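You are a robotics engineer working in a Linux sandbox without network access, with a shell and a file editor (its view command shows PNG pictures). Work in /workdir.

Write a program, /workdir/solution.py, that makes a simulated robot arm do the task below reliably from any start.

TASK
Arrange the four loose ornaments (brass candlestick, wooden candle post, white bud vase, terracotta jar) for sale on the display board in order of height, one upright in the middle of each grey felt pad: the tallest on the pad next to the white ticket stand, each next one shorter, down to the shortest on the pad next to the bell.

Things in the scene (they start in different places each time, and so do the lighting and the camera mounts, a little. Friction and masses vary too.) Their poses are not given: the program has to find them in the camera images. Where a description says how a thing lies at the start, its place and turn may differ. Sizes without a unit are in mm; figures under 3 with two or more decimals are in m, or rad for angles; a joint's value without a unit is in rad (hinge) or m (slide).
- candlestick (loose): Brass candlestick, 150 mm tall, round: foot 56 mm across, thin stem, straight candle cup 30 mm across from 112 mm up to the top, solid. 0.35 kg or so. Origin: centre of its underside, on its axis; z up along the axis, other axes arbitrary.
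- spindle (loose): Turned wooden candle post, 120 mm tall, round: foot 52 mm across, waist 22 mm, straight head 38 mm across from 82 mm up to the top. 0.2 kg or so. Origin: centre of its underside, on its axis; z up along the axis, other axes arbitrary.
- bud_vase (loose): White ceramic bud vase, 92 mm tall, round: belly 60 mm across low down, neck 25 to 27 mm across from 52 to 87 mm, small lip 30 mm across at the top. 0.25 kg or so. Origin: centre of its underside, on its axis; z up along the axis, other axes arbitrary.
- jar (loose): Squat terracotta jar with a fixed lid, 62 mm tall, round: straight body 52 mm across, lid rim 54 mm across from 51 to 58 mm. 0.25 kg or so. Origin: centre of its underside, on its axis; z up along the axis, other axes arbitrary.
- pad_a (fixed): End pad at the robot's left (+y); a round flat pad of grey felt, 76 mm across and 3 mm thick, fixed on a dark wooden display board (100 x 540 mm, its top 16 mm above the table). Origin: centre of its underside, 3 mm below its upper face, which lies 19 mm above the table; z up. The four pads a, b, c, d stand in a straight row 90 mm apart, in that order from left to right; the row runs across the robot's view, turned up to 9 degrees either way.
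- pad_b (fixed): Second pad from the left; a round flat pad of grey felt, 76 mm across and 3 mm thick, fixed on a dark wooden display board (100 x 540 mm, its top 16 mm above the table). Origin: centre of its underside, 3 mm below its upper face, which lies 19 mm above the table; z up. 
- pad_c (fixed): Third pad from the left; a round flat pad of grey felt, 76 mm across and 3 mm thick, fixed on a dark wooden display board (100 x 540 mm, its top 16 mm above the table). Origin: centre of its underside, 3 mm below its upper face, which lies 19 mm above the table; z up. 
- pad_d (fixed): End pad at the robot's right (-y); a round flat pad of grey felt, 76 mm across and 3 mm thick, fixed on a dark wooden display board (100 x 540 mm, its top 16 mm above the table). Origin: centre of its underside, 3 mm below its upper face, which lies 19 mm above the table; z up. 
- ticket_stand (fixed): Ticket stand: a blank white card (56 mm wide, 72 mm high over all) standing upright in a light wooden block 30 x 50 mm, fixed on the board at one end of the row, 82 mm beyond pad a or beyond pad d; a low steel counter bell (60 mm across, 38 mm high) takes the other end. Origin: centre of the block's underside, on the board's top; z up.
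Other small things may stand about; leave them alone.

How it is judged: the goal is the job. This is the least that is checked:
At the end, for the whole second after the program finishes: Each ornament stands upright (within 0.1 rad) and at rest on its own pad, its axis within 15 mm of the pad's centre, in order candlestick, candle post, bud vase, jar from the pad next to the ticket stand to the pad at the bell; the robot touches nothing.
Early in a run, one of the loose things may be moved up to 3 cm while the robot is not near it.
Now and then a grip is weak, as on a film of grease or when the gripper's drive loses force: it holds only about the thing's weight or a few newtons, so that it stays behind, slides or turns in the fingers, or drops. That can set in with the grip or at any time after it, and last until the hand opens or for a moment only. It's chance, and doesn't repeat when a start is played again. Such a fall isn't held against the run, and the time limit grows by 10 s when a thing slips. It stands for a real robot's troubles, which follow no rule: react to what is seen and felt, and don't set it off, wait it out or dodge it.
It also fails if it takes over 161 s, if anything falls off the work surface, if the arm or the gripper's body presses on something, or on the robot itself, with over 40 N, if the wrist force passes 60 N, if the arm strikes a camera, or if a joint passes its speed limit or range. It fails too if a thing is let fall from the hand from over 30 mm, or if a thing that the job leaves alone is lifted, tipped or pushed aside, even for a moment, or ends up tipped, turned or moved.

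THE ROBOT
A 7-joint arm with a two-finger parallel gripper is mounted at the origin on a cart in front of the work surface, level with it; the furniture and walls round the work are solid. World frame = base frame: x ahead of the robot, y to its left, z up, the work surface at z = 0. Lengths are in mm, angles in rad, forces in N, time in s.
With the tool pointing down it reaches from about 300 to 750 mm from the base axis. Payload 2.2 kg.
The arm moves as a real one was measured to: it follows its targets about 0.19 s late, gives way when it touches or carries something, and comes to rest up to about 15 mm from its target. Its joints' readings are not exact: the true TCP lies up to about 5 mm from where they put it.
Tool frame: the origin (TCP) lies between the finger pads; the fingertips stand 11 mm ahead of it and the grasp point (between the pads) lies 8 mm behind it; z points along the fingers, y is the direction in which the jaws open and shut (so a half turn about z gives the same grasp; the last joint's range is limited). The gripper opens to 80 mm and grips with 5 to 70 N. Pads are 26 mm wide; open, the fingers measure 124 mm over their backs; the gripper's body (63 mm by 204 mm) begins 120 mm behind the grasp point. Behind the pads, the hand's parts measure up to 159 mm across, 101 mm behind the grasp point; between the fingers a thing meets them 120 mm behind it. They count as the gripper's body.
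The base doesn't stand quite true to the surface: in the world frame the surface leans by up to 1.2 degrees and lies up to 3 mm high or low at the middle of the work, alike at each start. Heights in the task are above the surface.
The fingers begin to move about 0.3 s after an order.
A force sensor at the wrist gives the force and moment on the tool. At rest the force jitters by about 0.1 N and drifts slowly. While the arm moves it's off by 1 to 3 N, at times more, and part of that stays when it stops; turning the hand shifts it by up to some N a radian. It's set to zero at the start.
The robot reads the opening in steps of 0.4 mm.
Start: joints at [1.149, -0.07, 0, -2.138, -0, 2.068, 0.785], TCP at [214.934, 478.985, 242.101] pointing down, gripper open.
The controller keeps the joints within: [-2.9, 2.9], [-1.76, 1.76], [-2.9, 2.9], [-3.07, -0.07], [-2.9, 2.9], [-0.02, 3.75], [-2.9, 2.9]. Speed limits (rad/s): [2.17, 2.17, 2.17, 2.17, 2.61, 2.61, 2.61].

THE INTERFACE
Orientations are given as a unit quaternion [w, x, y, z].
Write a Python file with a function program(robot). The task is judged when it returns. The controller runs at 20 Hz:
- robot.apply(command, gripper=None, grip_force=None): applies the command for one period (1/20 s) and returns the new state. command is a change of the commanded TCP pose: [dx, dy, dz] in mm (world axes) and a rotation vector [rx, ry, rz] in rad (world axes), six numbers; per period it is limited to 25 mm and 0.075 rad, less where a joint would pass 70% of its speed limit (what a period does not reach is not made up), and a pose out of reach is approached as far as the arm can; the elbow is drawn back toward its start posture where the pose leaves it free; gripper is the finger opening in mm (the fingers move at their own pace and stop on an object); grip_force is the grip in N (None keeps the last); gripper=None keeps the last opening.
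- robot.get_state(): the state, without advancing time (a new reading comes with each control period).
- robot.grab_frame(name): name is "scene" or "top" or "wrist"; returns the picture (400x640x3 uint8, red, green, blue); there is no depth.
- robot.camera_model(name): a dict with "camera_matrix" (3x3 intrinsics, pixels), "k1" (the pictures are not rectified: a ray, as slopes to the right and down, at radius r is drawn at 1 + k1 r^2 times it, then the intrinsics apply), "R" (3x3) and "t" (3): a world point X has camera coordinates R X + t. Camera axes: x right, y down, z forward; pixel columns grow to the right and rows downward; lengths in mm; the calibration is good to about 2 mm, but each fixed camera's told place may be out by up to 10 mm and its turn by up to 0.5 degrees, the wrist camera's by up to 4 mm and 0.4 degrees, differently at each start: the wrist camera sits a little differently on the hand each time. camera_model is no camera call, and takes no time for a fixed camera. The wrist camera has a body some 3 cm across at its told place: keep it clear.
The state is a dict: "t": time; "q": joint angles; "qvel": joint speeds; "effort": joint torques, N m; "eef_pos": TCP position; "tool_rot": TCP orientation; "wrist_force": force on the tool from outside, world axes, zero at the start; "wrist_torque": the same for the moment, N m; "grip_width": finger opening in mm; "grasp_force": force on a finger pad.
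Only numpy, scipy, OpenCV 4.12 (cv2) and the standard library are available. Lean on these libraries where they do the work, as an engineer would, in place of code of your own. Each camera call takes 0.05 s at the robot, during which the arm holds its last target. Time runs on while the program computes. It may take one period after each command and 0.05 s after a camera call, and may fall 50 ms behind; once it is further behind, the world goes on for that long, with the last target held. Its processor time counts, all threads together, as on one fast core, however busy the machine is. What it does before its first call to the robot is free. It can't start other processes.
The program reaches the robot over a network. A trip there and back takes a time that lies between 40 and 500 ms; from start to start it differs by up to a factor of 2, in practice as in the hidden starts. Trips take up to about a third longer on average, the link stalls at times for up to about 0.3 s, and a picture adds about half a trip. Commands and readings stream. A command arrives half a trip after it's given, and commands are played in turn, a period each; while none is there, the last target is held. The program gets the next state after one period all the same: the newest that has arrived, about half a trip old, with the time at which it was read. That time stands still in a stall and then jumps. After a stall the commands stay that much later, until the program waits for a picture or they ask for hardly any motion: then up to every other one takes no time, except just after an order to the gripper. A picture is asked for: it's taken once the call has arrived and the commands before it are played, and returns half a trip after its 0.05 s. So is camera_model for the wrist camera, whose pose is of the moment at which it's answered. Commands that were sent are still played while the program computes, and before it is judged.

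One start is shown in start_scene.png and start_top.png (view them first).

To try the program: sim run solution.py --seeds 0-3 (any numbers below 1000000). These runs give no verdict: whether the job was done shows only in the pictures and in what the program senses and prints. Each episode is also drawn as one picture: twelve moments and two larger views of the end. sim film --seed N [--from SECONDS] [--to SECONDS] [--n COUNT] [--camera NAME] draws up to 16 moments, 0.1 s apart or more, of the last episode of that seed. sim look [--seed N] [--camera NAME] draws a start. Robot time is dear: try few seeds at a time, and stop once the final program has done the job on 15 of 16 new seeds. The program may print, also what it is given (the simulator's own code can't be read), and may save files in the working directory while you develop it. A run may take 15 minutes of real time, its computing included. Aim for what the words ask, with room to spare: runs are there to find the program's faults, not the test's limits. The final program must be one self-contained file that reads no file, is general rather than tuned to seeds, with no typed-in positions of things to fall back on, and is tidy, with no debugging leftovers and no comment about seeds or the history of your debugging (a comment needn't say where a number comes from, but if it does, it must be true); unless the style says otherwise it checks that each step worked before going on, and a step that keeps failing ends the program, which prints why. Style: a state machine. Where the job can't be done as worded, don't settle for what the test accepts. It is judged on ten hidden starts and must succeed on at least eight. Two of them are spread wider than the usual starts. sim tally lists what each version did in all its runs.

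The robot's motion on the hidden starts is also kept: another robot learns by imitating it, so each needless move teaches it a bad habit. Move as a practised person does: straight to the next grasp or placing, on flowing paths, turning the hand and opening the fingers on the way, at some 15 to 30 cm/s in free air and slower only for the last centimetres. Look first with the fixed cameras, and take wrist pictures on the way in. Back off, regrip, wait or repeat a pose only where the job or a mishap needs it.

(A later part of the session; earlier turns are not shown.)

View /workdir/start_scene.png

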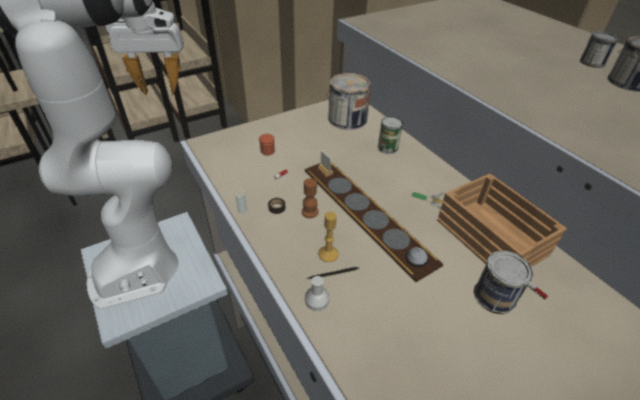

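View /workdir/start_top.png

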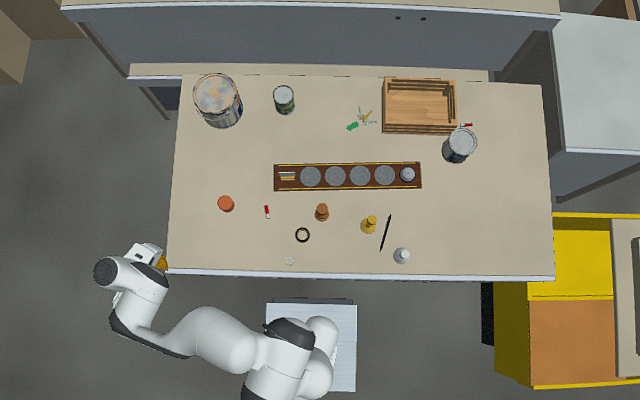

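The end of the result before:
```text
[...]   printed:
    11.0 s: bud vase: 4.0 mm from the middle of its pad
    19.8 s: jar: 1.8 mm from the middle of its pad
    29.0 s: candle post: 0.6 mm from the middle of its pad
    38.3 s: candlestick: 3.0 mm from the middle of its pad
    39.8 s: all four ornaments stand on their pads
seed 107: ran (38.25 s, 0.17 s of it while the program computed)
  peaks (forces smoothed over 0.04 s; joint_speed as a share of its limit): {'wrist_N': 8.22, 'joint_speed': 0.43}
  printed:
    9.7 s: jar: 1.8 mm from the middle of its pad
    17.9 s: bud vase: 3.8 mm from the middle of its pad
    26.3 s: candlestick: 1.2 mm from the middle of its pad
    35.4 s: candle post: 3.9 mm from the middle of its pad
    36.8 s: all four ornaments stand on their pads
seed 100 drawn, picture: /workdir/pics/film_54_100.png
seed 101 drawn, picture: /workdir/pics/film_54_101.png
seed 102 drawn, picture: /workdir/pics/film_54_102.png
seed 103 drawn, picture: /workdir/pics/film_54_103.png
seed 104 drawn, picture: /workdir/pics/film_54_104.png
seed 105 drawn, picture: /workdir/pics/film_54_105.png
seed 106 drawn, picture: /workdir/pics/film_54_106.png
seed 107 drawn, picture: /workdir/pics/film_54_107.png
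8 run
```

```bash
cd /workdir; sim run solution.py --seeds 108-115 | grep -v drawn; cat > ends.py <<'E'
import cv2,glob,numpy as np
for k,rg in enumerate((range(100,108),range(108,116))):
    T=[]
    for s in rg:
        im=cv2.imread(sorted(glob.glob('pics/film_*_%d.png'%s))[-1])
        z=lambda a:cv2.resize(a[40:190,85:235],(300,300),interpolation=cv2.INTER_CUBIC)
        T.append(np.hstack([z(im[:225,:300]),z(im[450:675,900:]),cv2.resize(im[675:,:600],(400,300))]))
    cv2.imwrite('m%d.png'%(k+1),np.vstack([np.hstack(T[i:i+2]) for i in range(0,8,2)]))
E
python3 ends.py
```

View /workdir/m1.png

View /workdir/m2.png

```text
seed 108: ran (34.84 s, 0.17 s of it while the program computed)
  peaks (forces smoothed over 0.04 s; joint_speed as a share of its limit): {'wrist_N': 7.62, 'joint_speed': 0.48}
  printed:
    9.1 s: candle post: 3.3 mm from the middle of its pad
    16.6 s: bud vase: 3.4 mm from the middle of its pad
    23.7 s: jar: 2.6 mm from the middle of its pad
    32.1 s: candlestick: 4.0 mm from the middle of its pad
    33.4 s: all four ornaments stand on their pads
seed 109: ran (43.98 s, 0.19 s of it while the program computed)
  peaks (forces smoothed over 0.04 s; joint_speed as a share of its limit): {'wrist_N': 7.44, 'joint_speed': 0.41}
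  printed:
    5.9 s: candle post: slipped out of the fingers
    15.5 s: candle post: 4.5 mm from the middle of its pad
    22.9 s: jar: 1.2 mm from the middle of its pad
    32.9 s: bud vase: 4.9 mm from the middle of its pad
    41.0 s: candlestick: 2.3 mm from the middle of its pad
    42.5 s: all four ornaments stand on their pads
seed 110: ran (39.74 s, 0.22 s of it while the program computed)
  peaks (forces smoothed over 0.04 s; joint_speed as a share of its limit): {'wrist_N': 11.14, 'joint_speed': 0.45}
  printed:
    10.6 s: bud vase: 7.0 mm from the middle of its pad
    18.9 s: candle post: 1.2 mm from the middle of its pad
    26.8 s: candlestick: 2.6 mm from the middle of its pad
    36.7 s: jar: 3.8 mm from the middle of its pad
    38.2 s: all four ornaments stand on their pads
seed 111: ran (40.03 s, 0.13 s of it while the program computed)
  peaks (forces smoothed over 0.04 s; joint_speed as a share of its limit): {'wrist_N': 7.77, 'joint_speed': 0.48}
  printed:
    10.2 s: bud vase: 7.9 mm from the middle of its pad
    18.4 s: candle post: 2.4 mm from the middle of its pad
    26.2 s: candlestick: 2.6 mm from the middle of its pad
    37.0 s: jar: 5.4 mm from the middle of its pad
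    38.5 s: all four ornaments stand on their pads
seed 112: ran (40.85 s, 0.14 s of it while the program computed)
  peaks (forces smoothed over 0.04 s; joint_speed as a share of its limit): {'wrist_N': 8.59, 'joint_speed': 0.42}
  printed:
    10.2 s: jar: 3.3 mm from the middle of its pad
    20.4 s: candle post: 2.5 mm from the middle of its pad
    27.8 s: candlestick: 5.7 mm from the middle of its pad
    37.3 s: bud vase: 4.6 mm from the middle of its pad
    39.4 s: all four ornaments stand on their pads
seed 113: ran (37.19 s, 0.07 s of it while the program computed)
  peaks (forces smoothed over 0.04 s; joint_speed as a share of its limit): {'wrist_N': 7.35, 'joint_speed': 0.43}
  printed:
    9.4 s: bud vase: 4.7 mm from the middle of its pad
    16.9 s: candlestick: 0.4 mm from the middle of its pad
    26.4 s: jar: 4.3 mm from the middle of its pad
    34.3 s: candle post: 1.6 mm from the middle of its pad
    35.7 s: all four ornaments stand on their pads
seed 114: ran (44.98 s, 0.22 s of it while the program computed)
  peaks (forces smoothed over 0.04 s; joint_speed as a share of its limit): {'wrist_N': 6.91, 'joint_speed': 0.38}
  printed:
    9.7 s: jar: 2.2 mm from the middle of its pad
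    18.8 s: candle post: 3.4 mm from the middle of its pad
    23.3 s: candlestick: slipped out of the fingers
    32.1 s: candlestick: 2.3 mm from the middle of its pad
    42.0 s: bud vase: 4.2 mm from the middle of its pad
    43.5 s: all four ornaments stand on their pads
seed 115: ran (40.09 s, 0.32 s of it while the program computed)
  peaks (forces smoothed over 0.04 s; joint_speed as a share of its limit): {'wrist_N': 6.71, 'joint_speed': 0.5}
  printed:
    8.8 s: candlestick: 3.5 mm from the middle of its pad
    16.3 s: bud vase: 2.5 mm from the middle of its pad
    23.6 s: candle post: 3.4 mm from the middle of its pad
    28.9 s: jar: slipped out of the fingers
    37.3 s: jar: 1.5 mm from the middle of its pad
    38.6 s: all four ornaments stand on their pads
8 run
```

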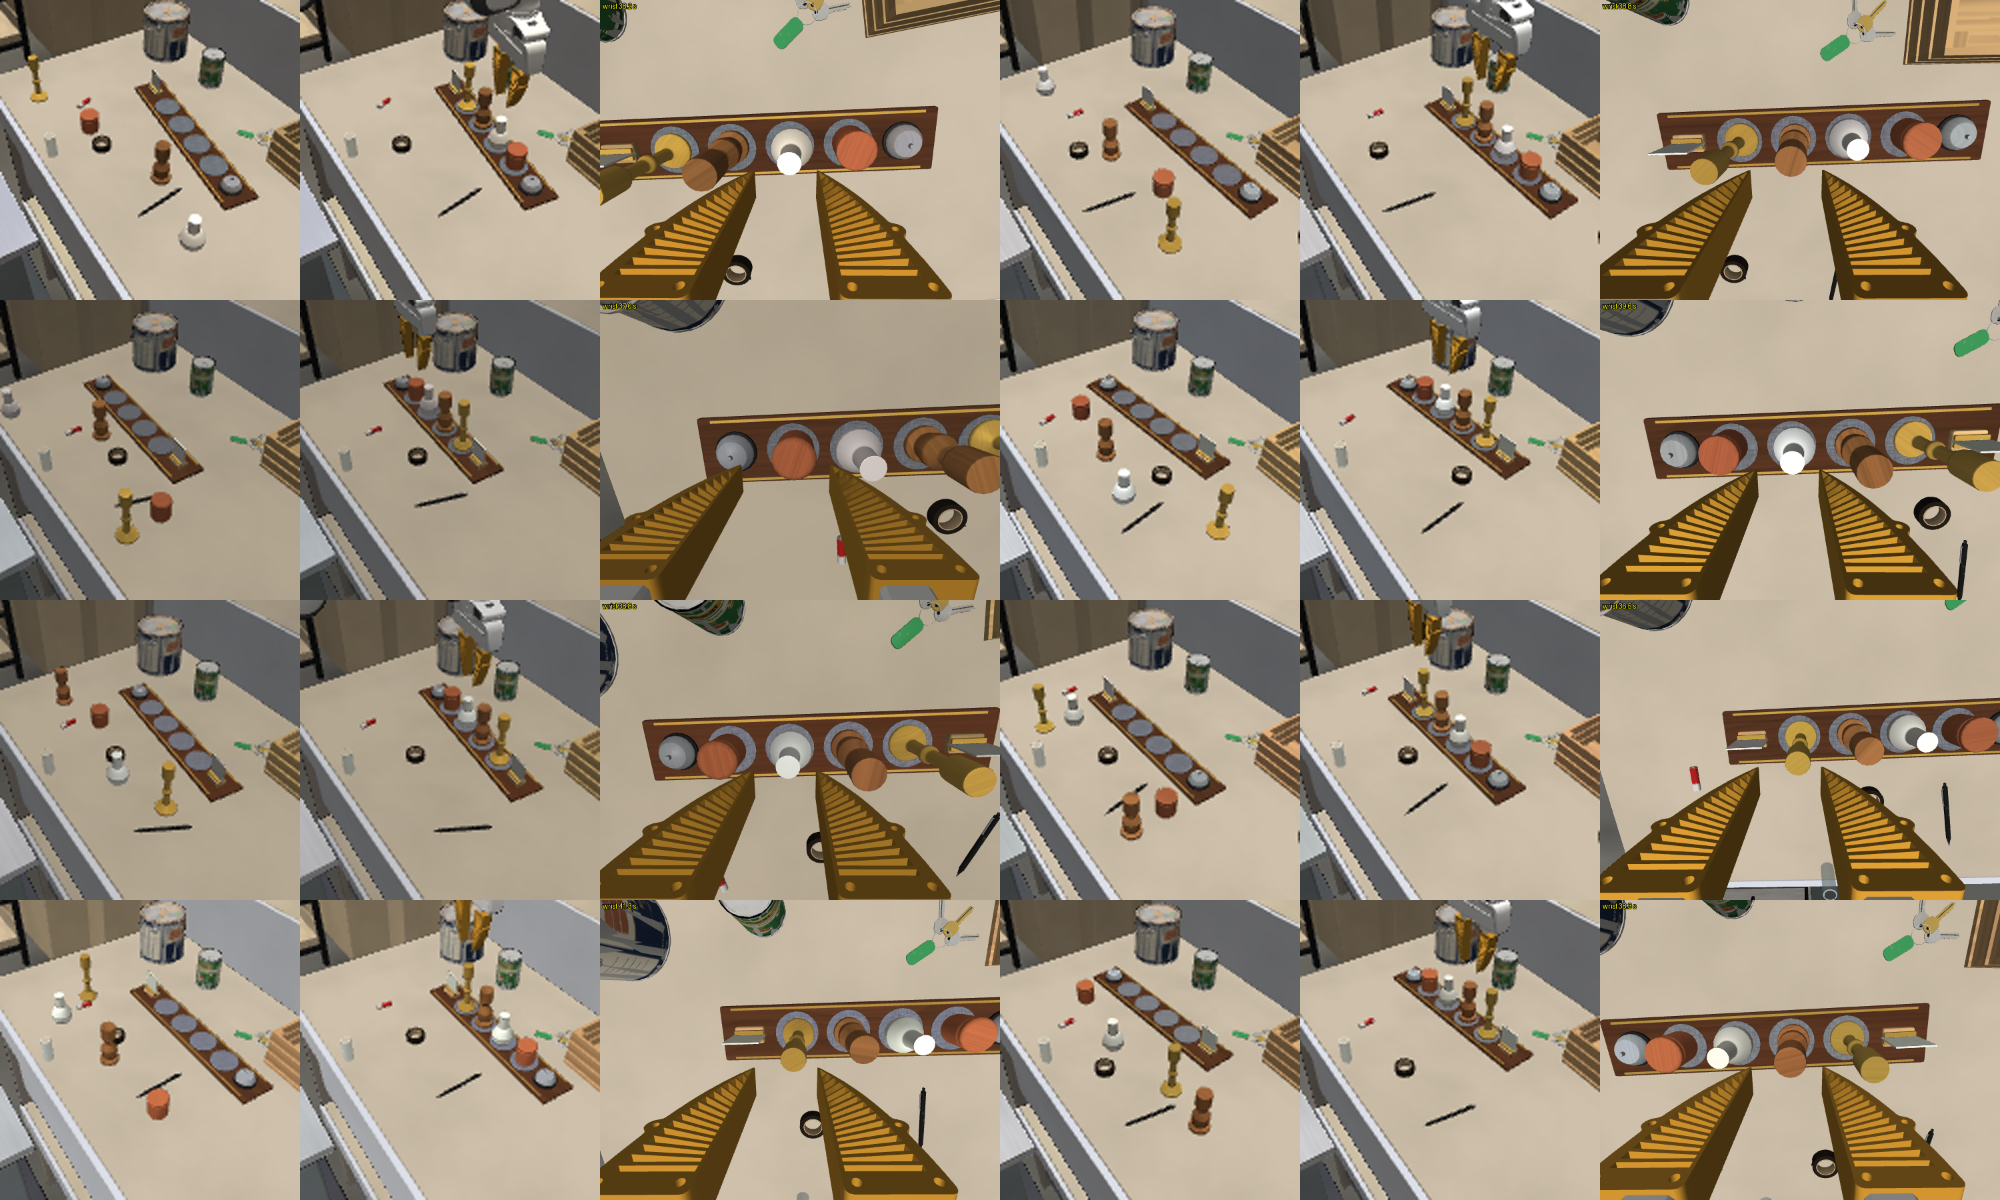

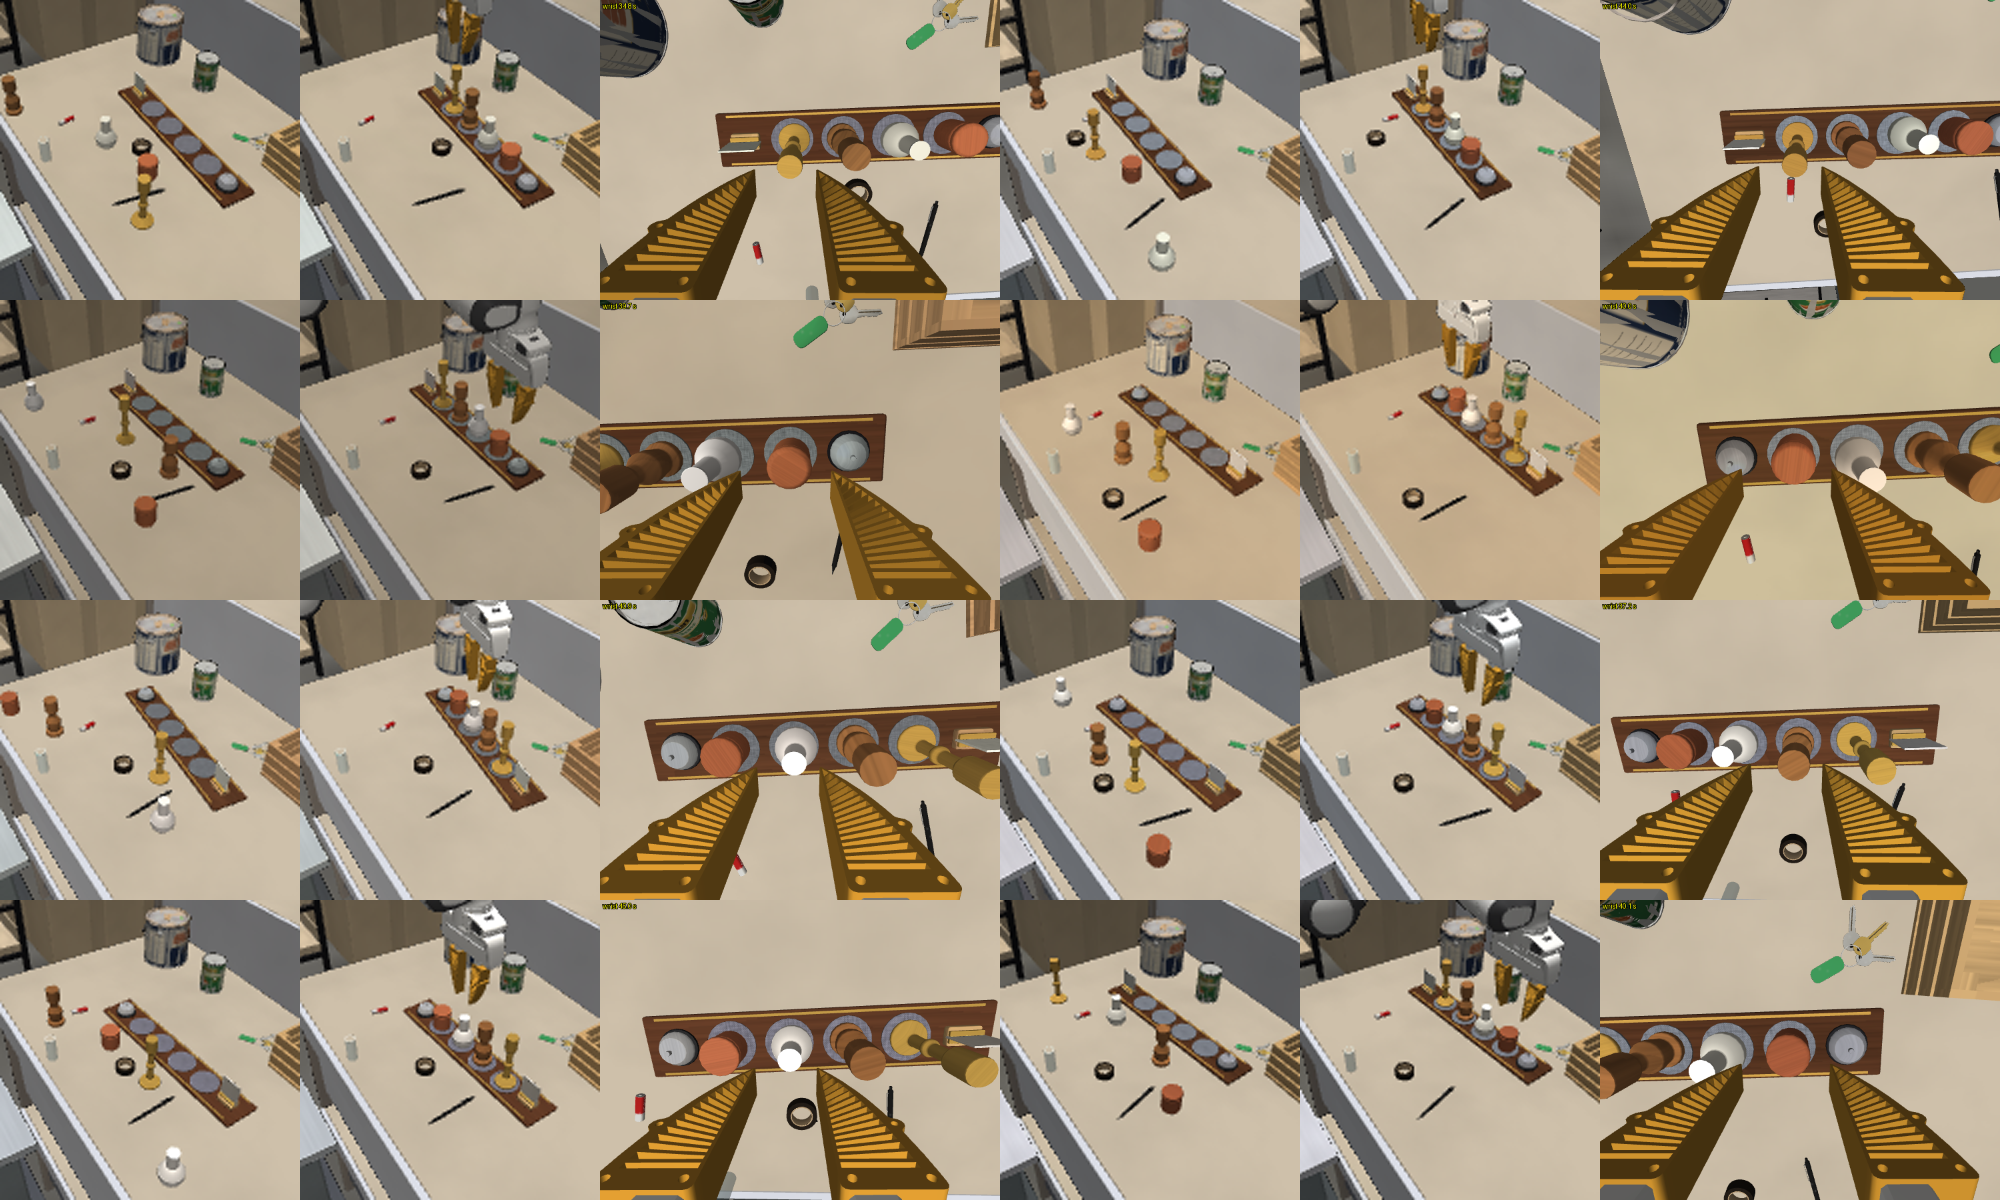

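```bash
cd /workdir; a=$(sim film --seed 109 --from 4.9 --to 7.7 --n 8 | grep -o '/work.*png'); b=$(sim film --seed 114 --from 22.3 --to 25.1 --n 8| grep -o '/work.*png'); c=$(sim film --seed 115 --from 27.9 --to 30.7 --n 8| grep -o '/work.*png'); python3 -c "
import cv2,numpy as np,sys
cv2.imwrite('m.png',cv2.resize(np.vstack([cv2.imread(f) for f in sys.argv[1:]]),None,fx=1.4,fy=1.4))" $a $b $c; sim tally | tail -15; grep -E '^(import|from)' solution.py
```

View /workdir/m.png

```text
version 1, probe0.py: 2 runs, on seeds 0-1; peak wrist force 0 N, highest fall 0 mm, largest shift of a thing to be left alone 0 mm
version 2, probe0.py: 22 runs, on seeds 2-23; peak wrist force 0 N, highest fall 0 mm, largest shift of a thing to be left alone 0 mm
version 3, probe1.py: 1 runs, on seeds 1; peak wrist force 2 N, highest fall 0 mm, largest shift of a thing to be left alone 0 mm
version 4, devrun.py: 1 runs, on seeds 0; peak wrist force 6 N, highest fall 0 mm, largest shift of a thing to be left alone 0 mm
version 5, devrun.py: 6 runs, on seeds 1-6; peak wrist force 9 N, highest fall 0 mm, largest shift of a thing to be left alone 0 mm
version 6, devrun.py: 2 runs, on seeds 7-8; peak wrist force 14 N, highest fall 51 mm, largest shift of a thing to be left alone 15 mm
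version 7, devrun.py: 2 runs, on seeds 9-10; peak wrist force 9 N, highest fall 13 mm, largest shift of a thing to be left alone 0 mm
version 8, devrun.py: 2 runs, on seeds 7-8; peak wrist force 11 N, highest fall 55 mm, largest shift of a thing to be left alone 0 mm
version 9, devrun.py: 2 runs, on seeds 9,11; peak wrist force 10 N, highest fall 2 mm, largest shift of a thing to be left alone 0 mm
version 10, devrun.py: 6 runs, on seeds 12,14,16-17,20-21; peak wrist force 10 N, highest fall 0 mm, largest shift of a thing to be left alone 0 mm
version 11, solution.py as it stands: 16 runs, on seeds 100-115; peak wrist force 11 N, highest fall 0 mm, largest shift of a thing to be left alone 0 mm
import copy
import itertools
from collections import Counter, deque, namedtuple
import cv2
import numpy as np
from scipy.interpolate import BSpline
from scipy.spatial.transform import Rotation
```

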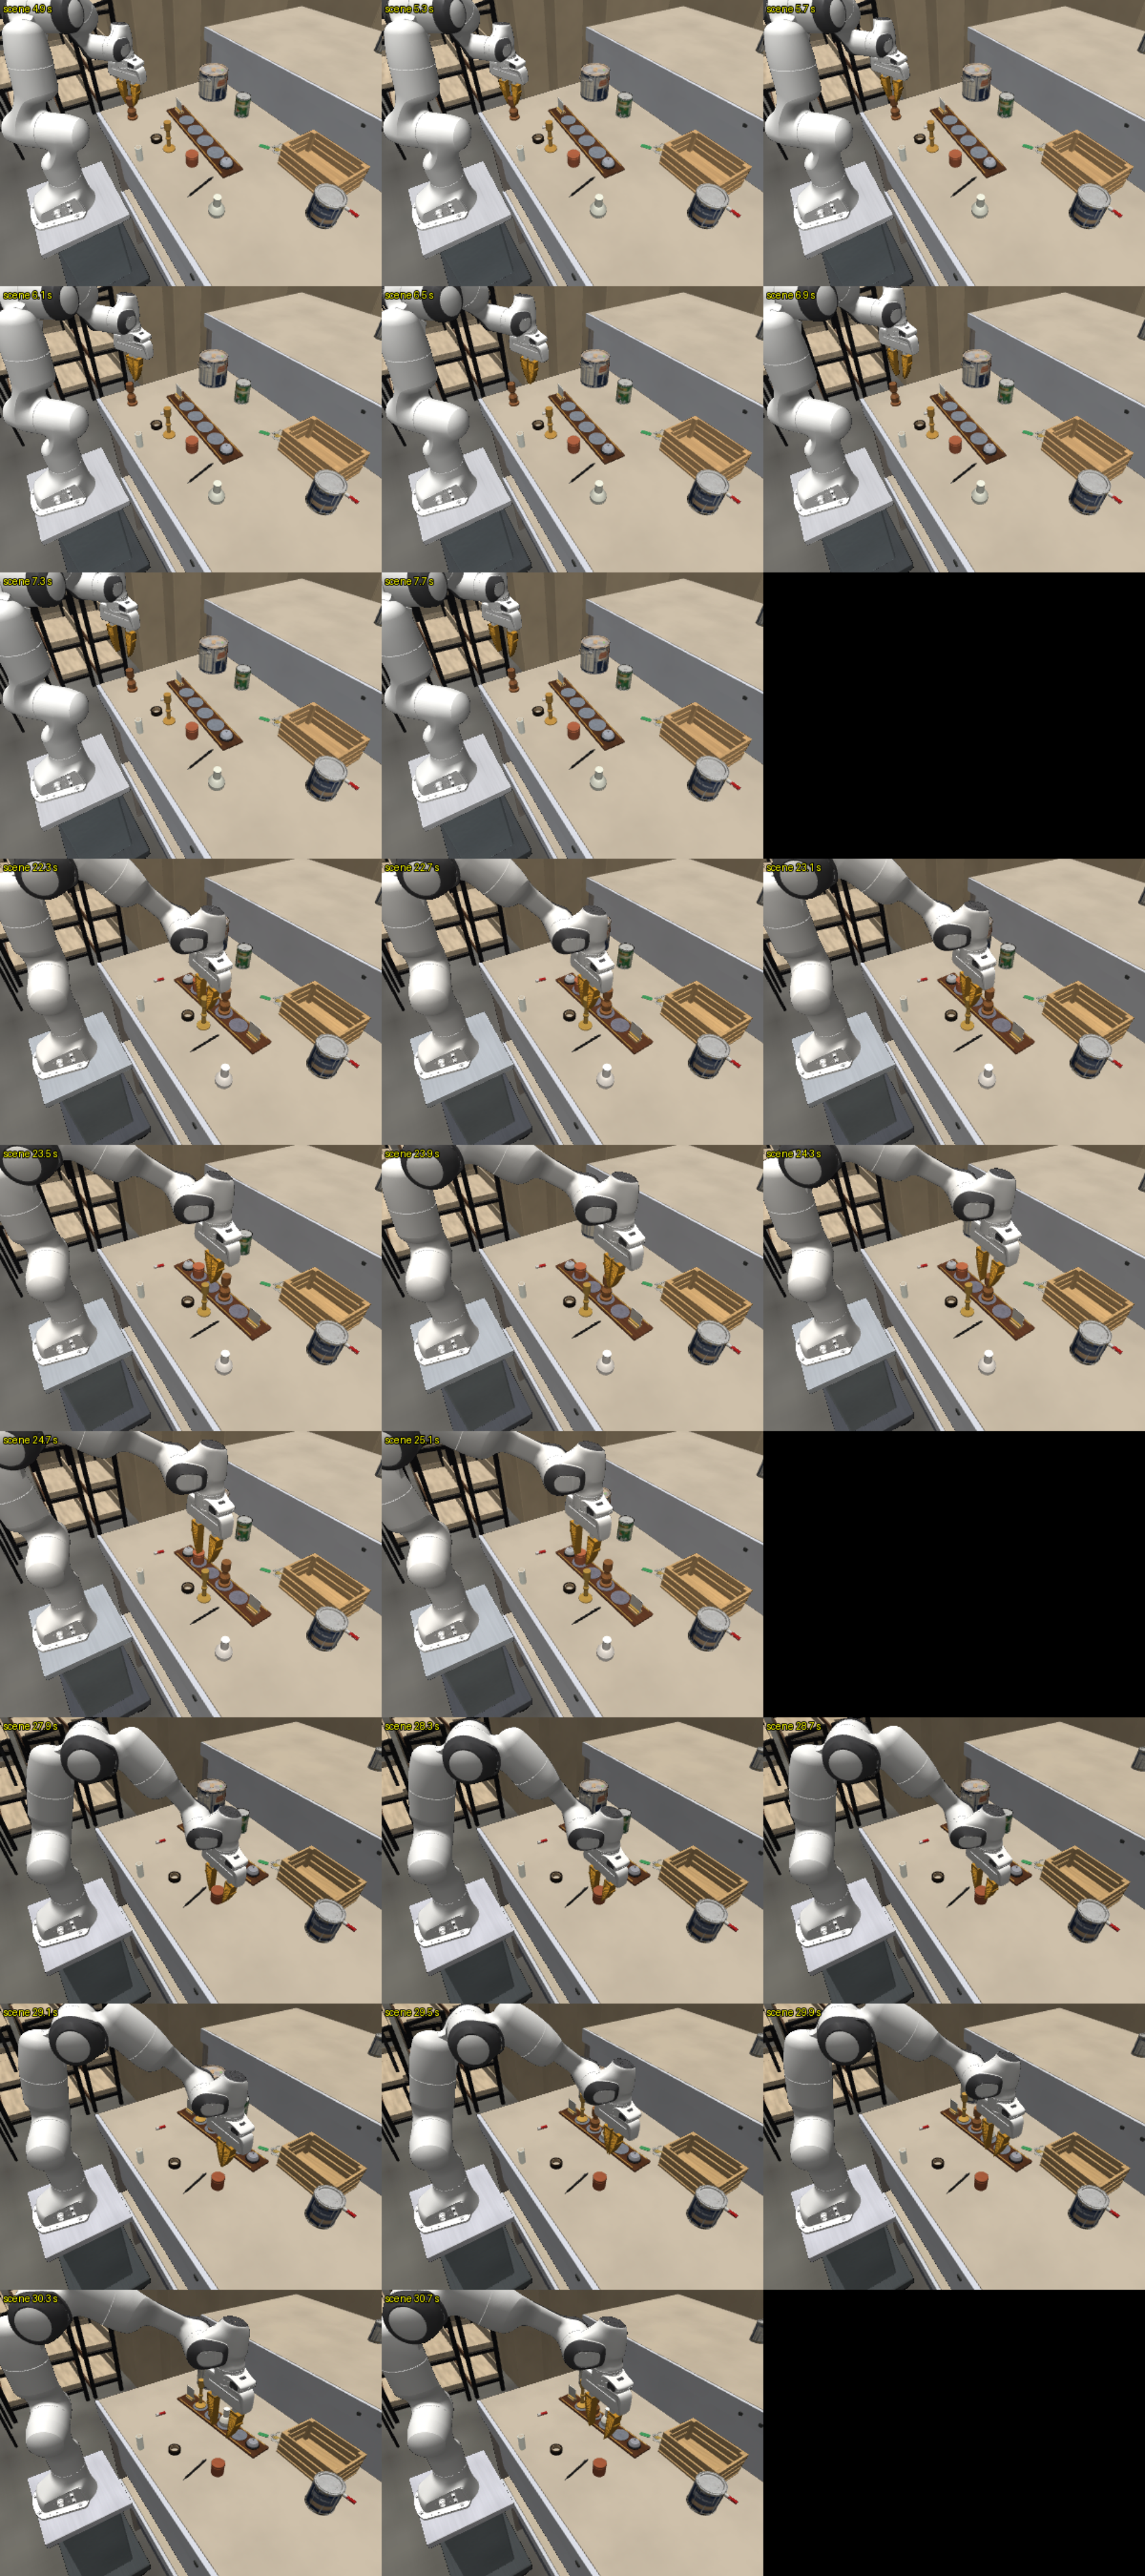

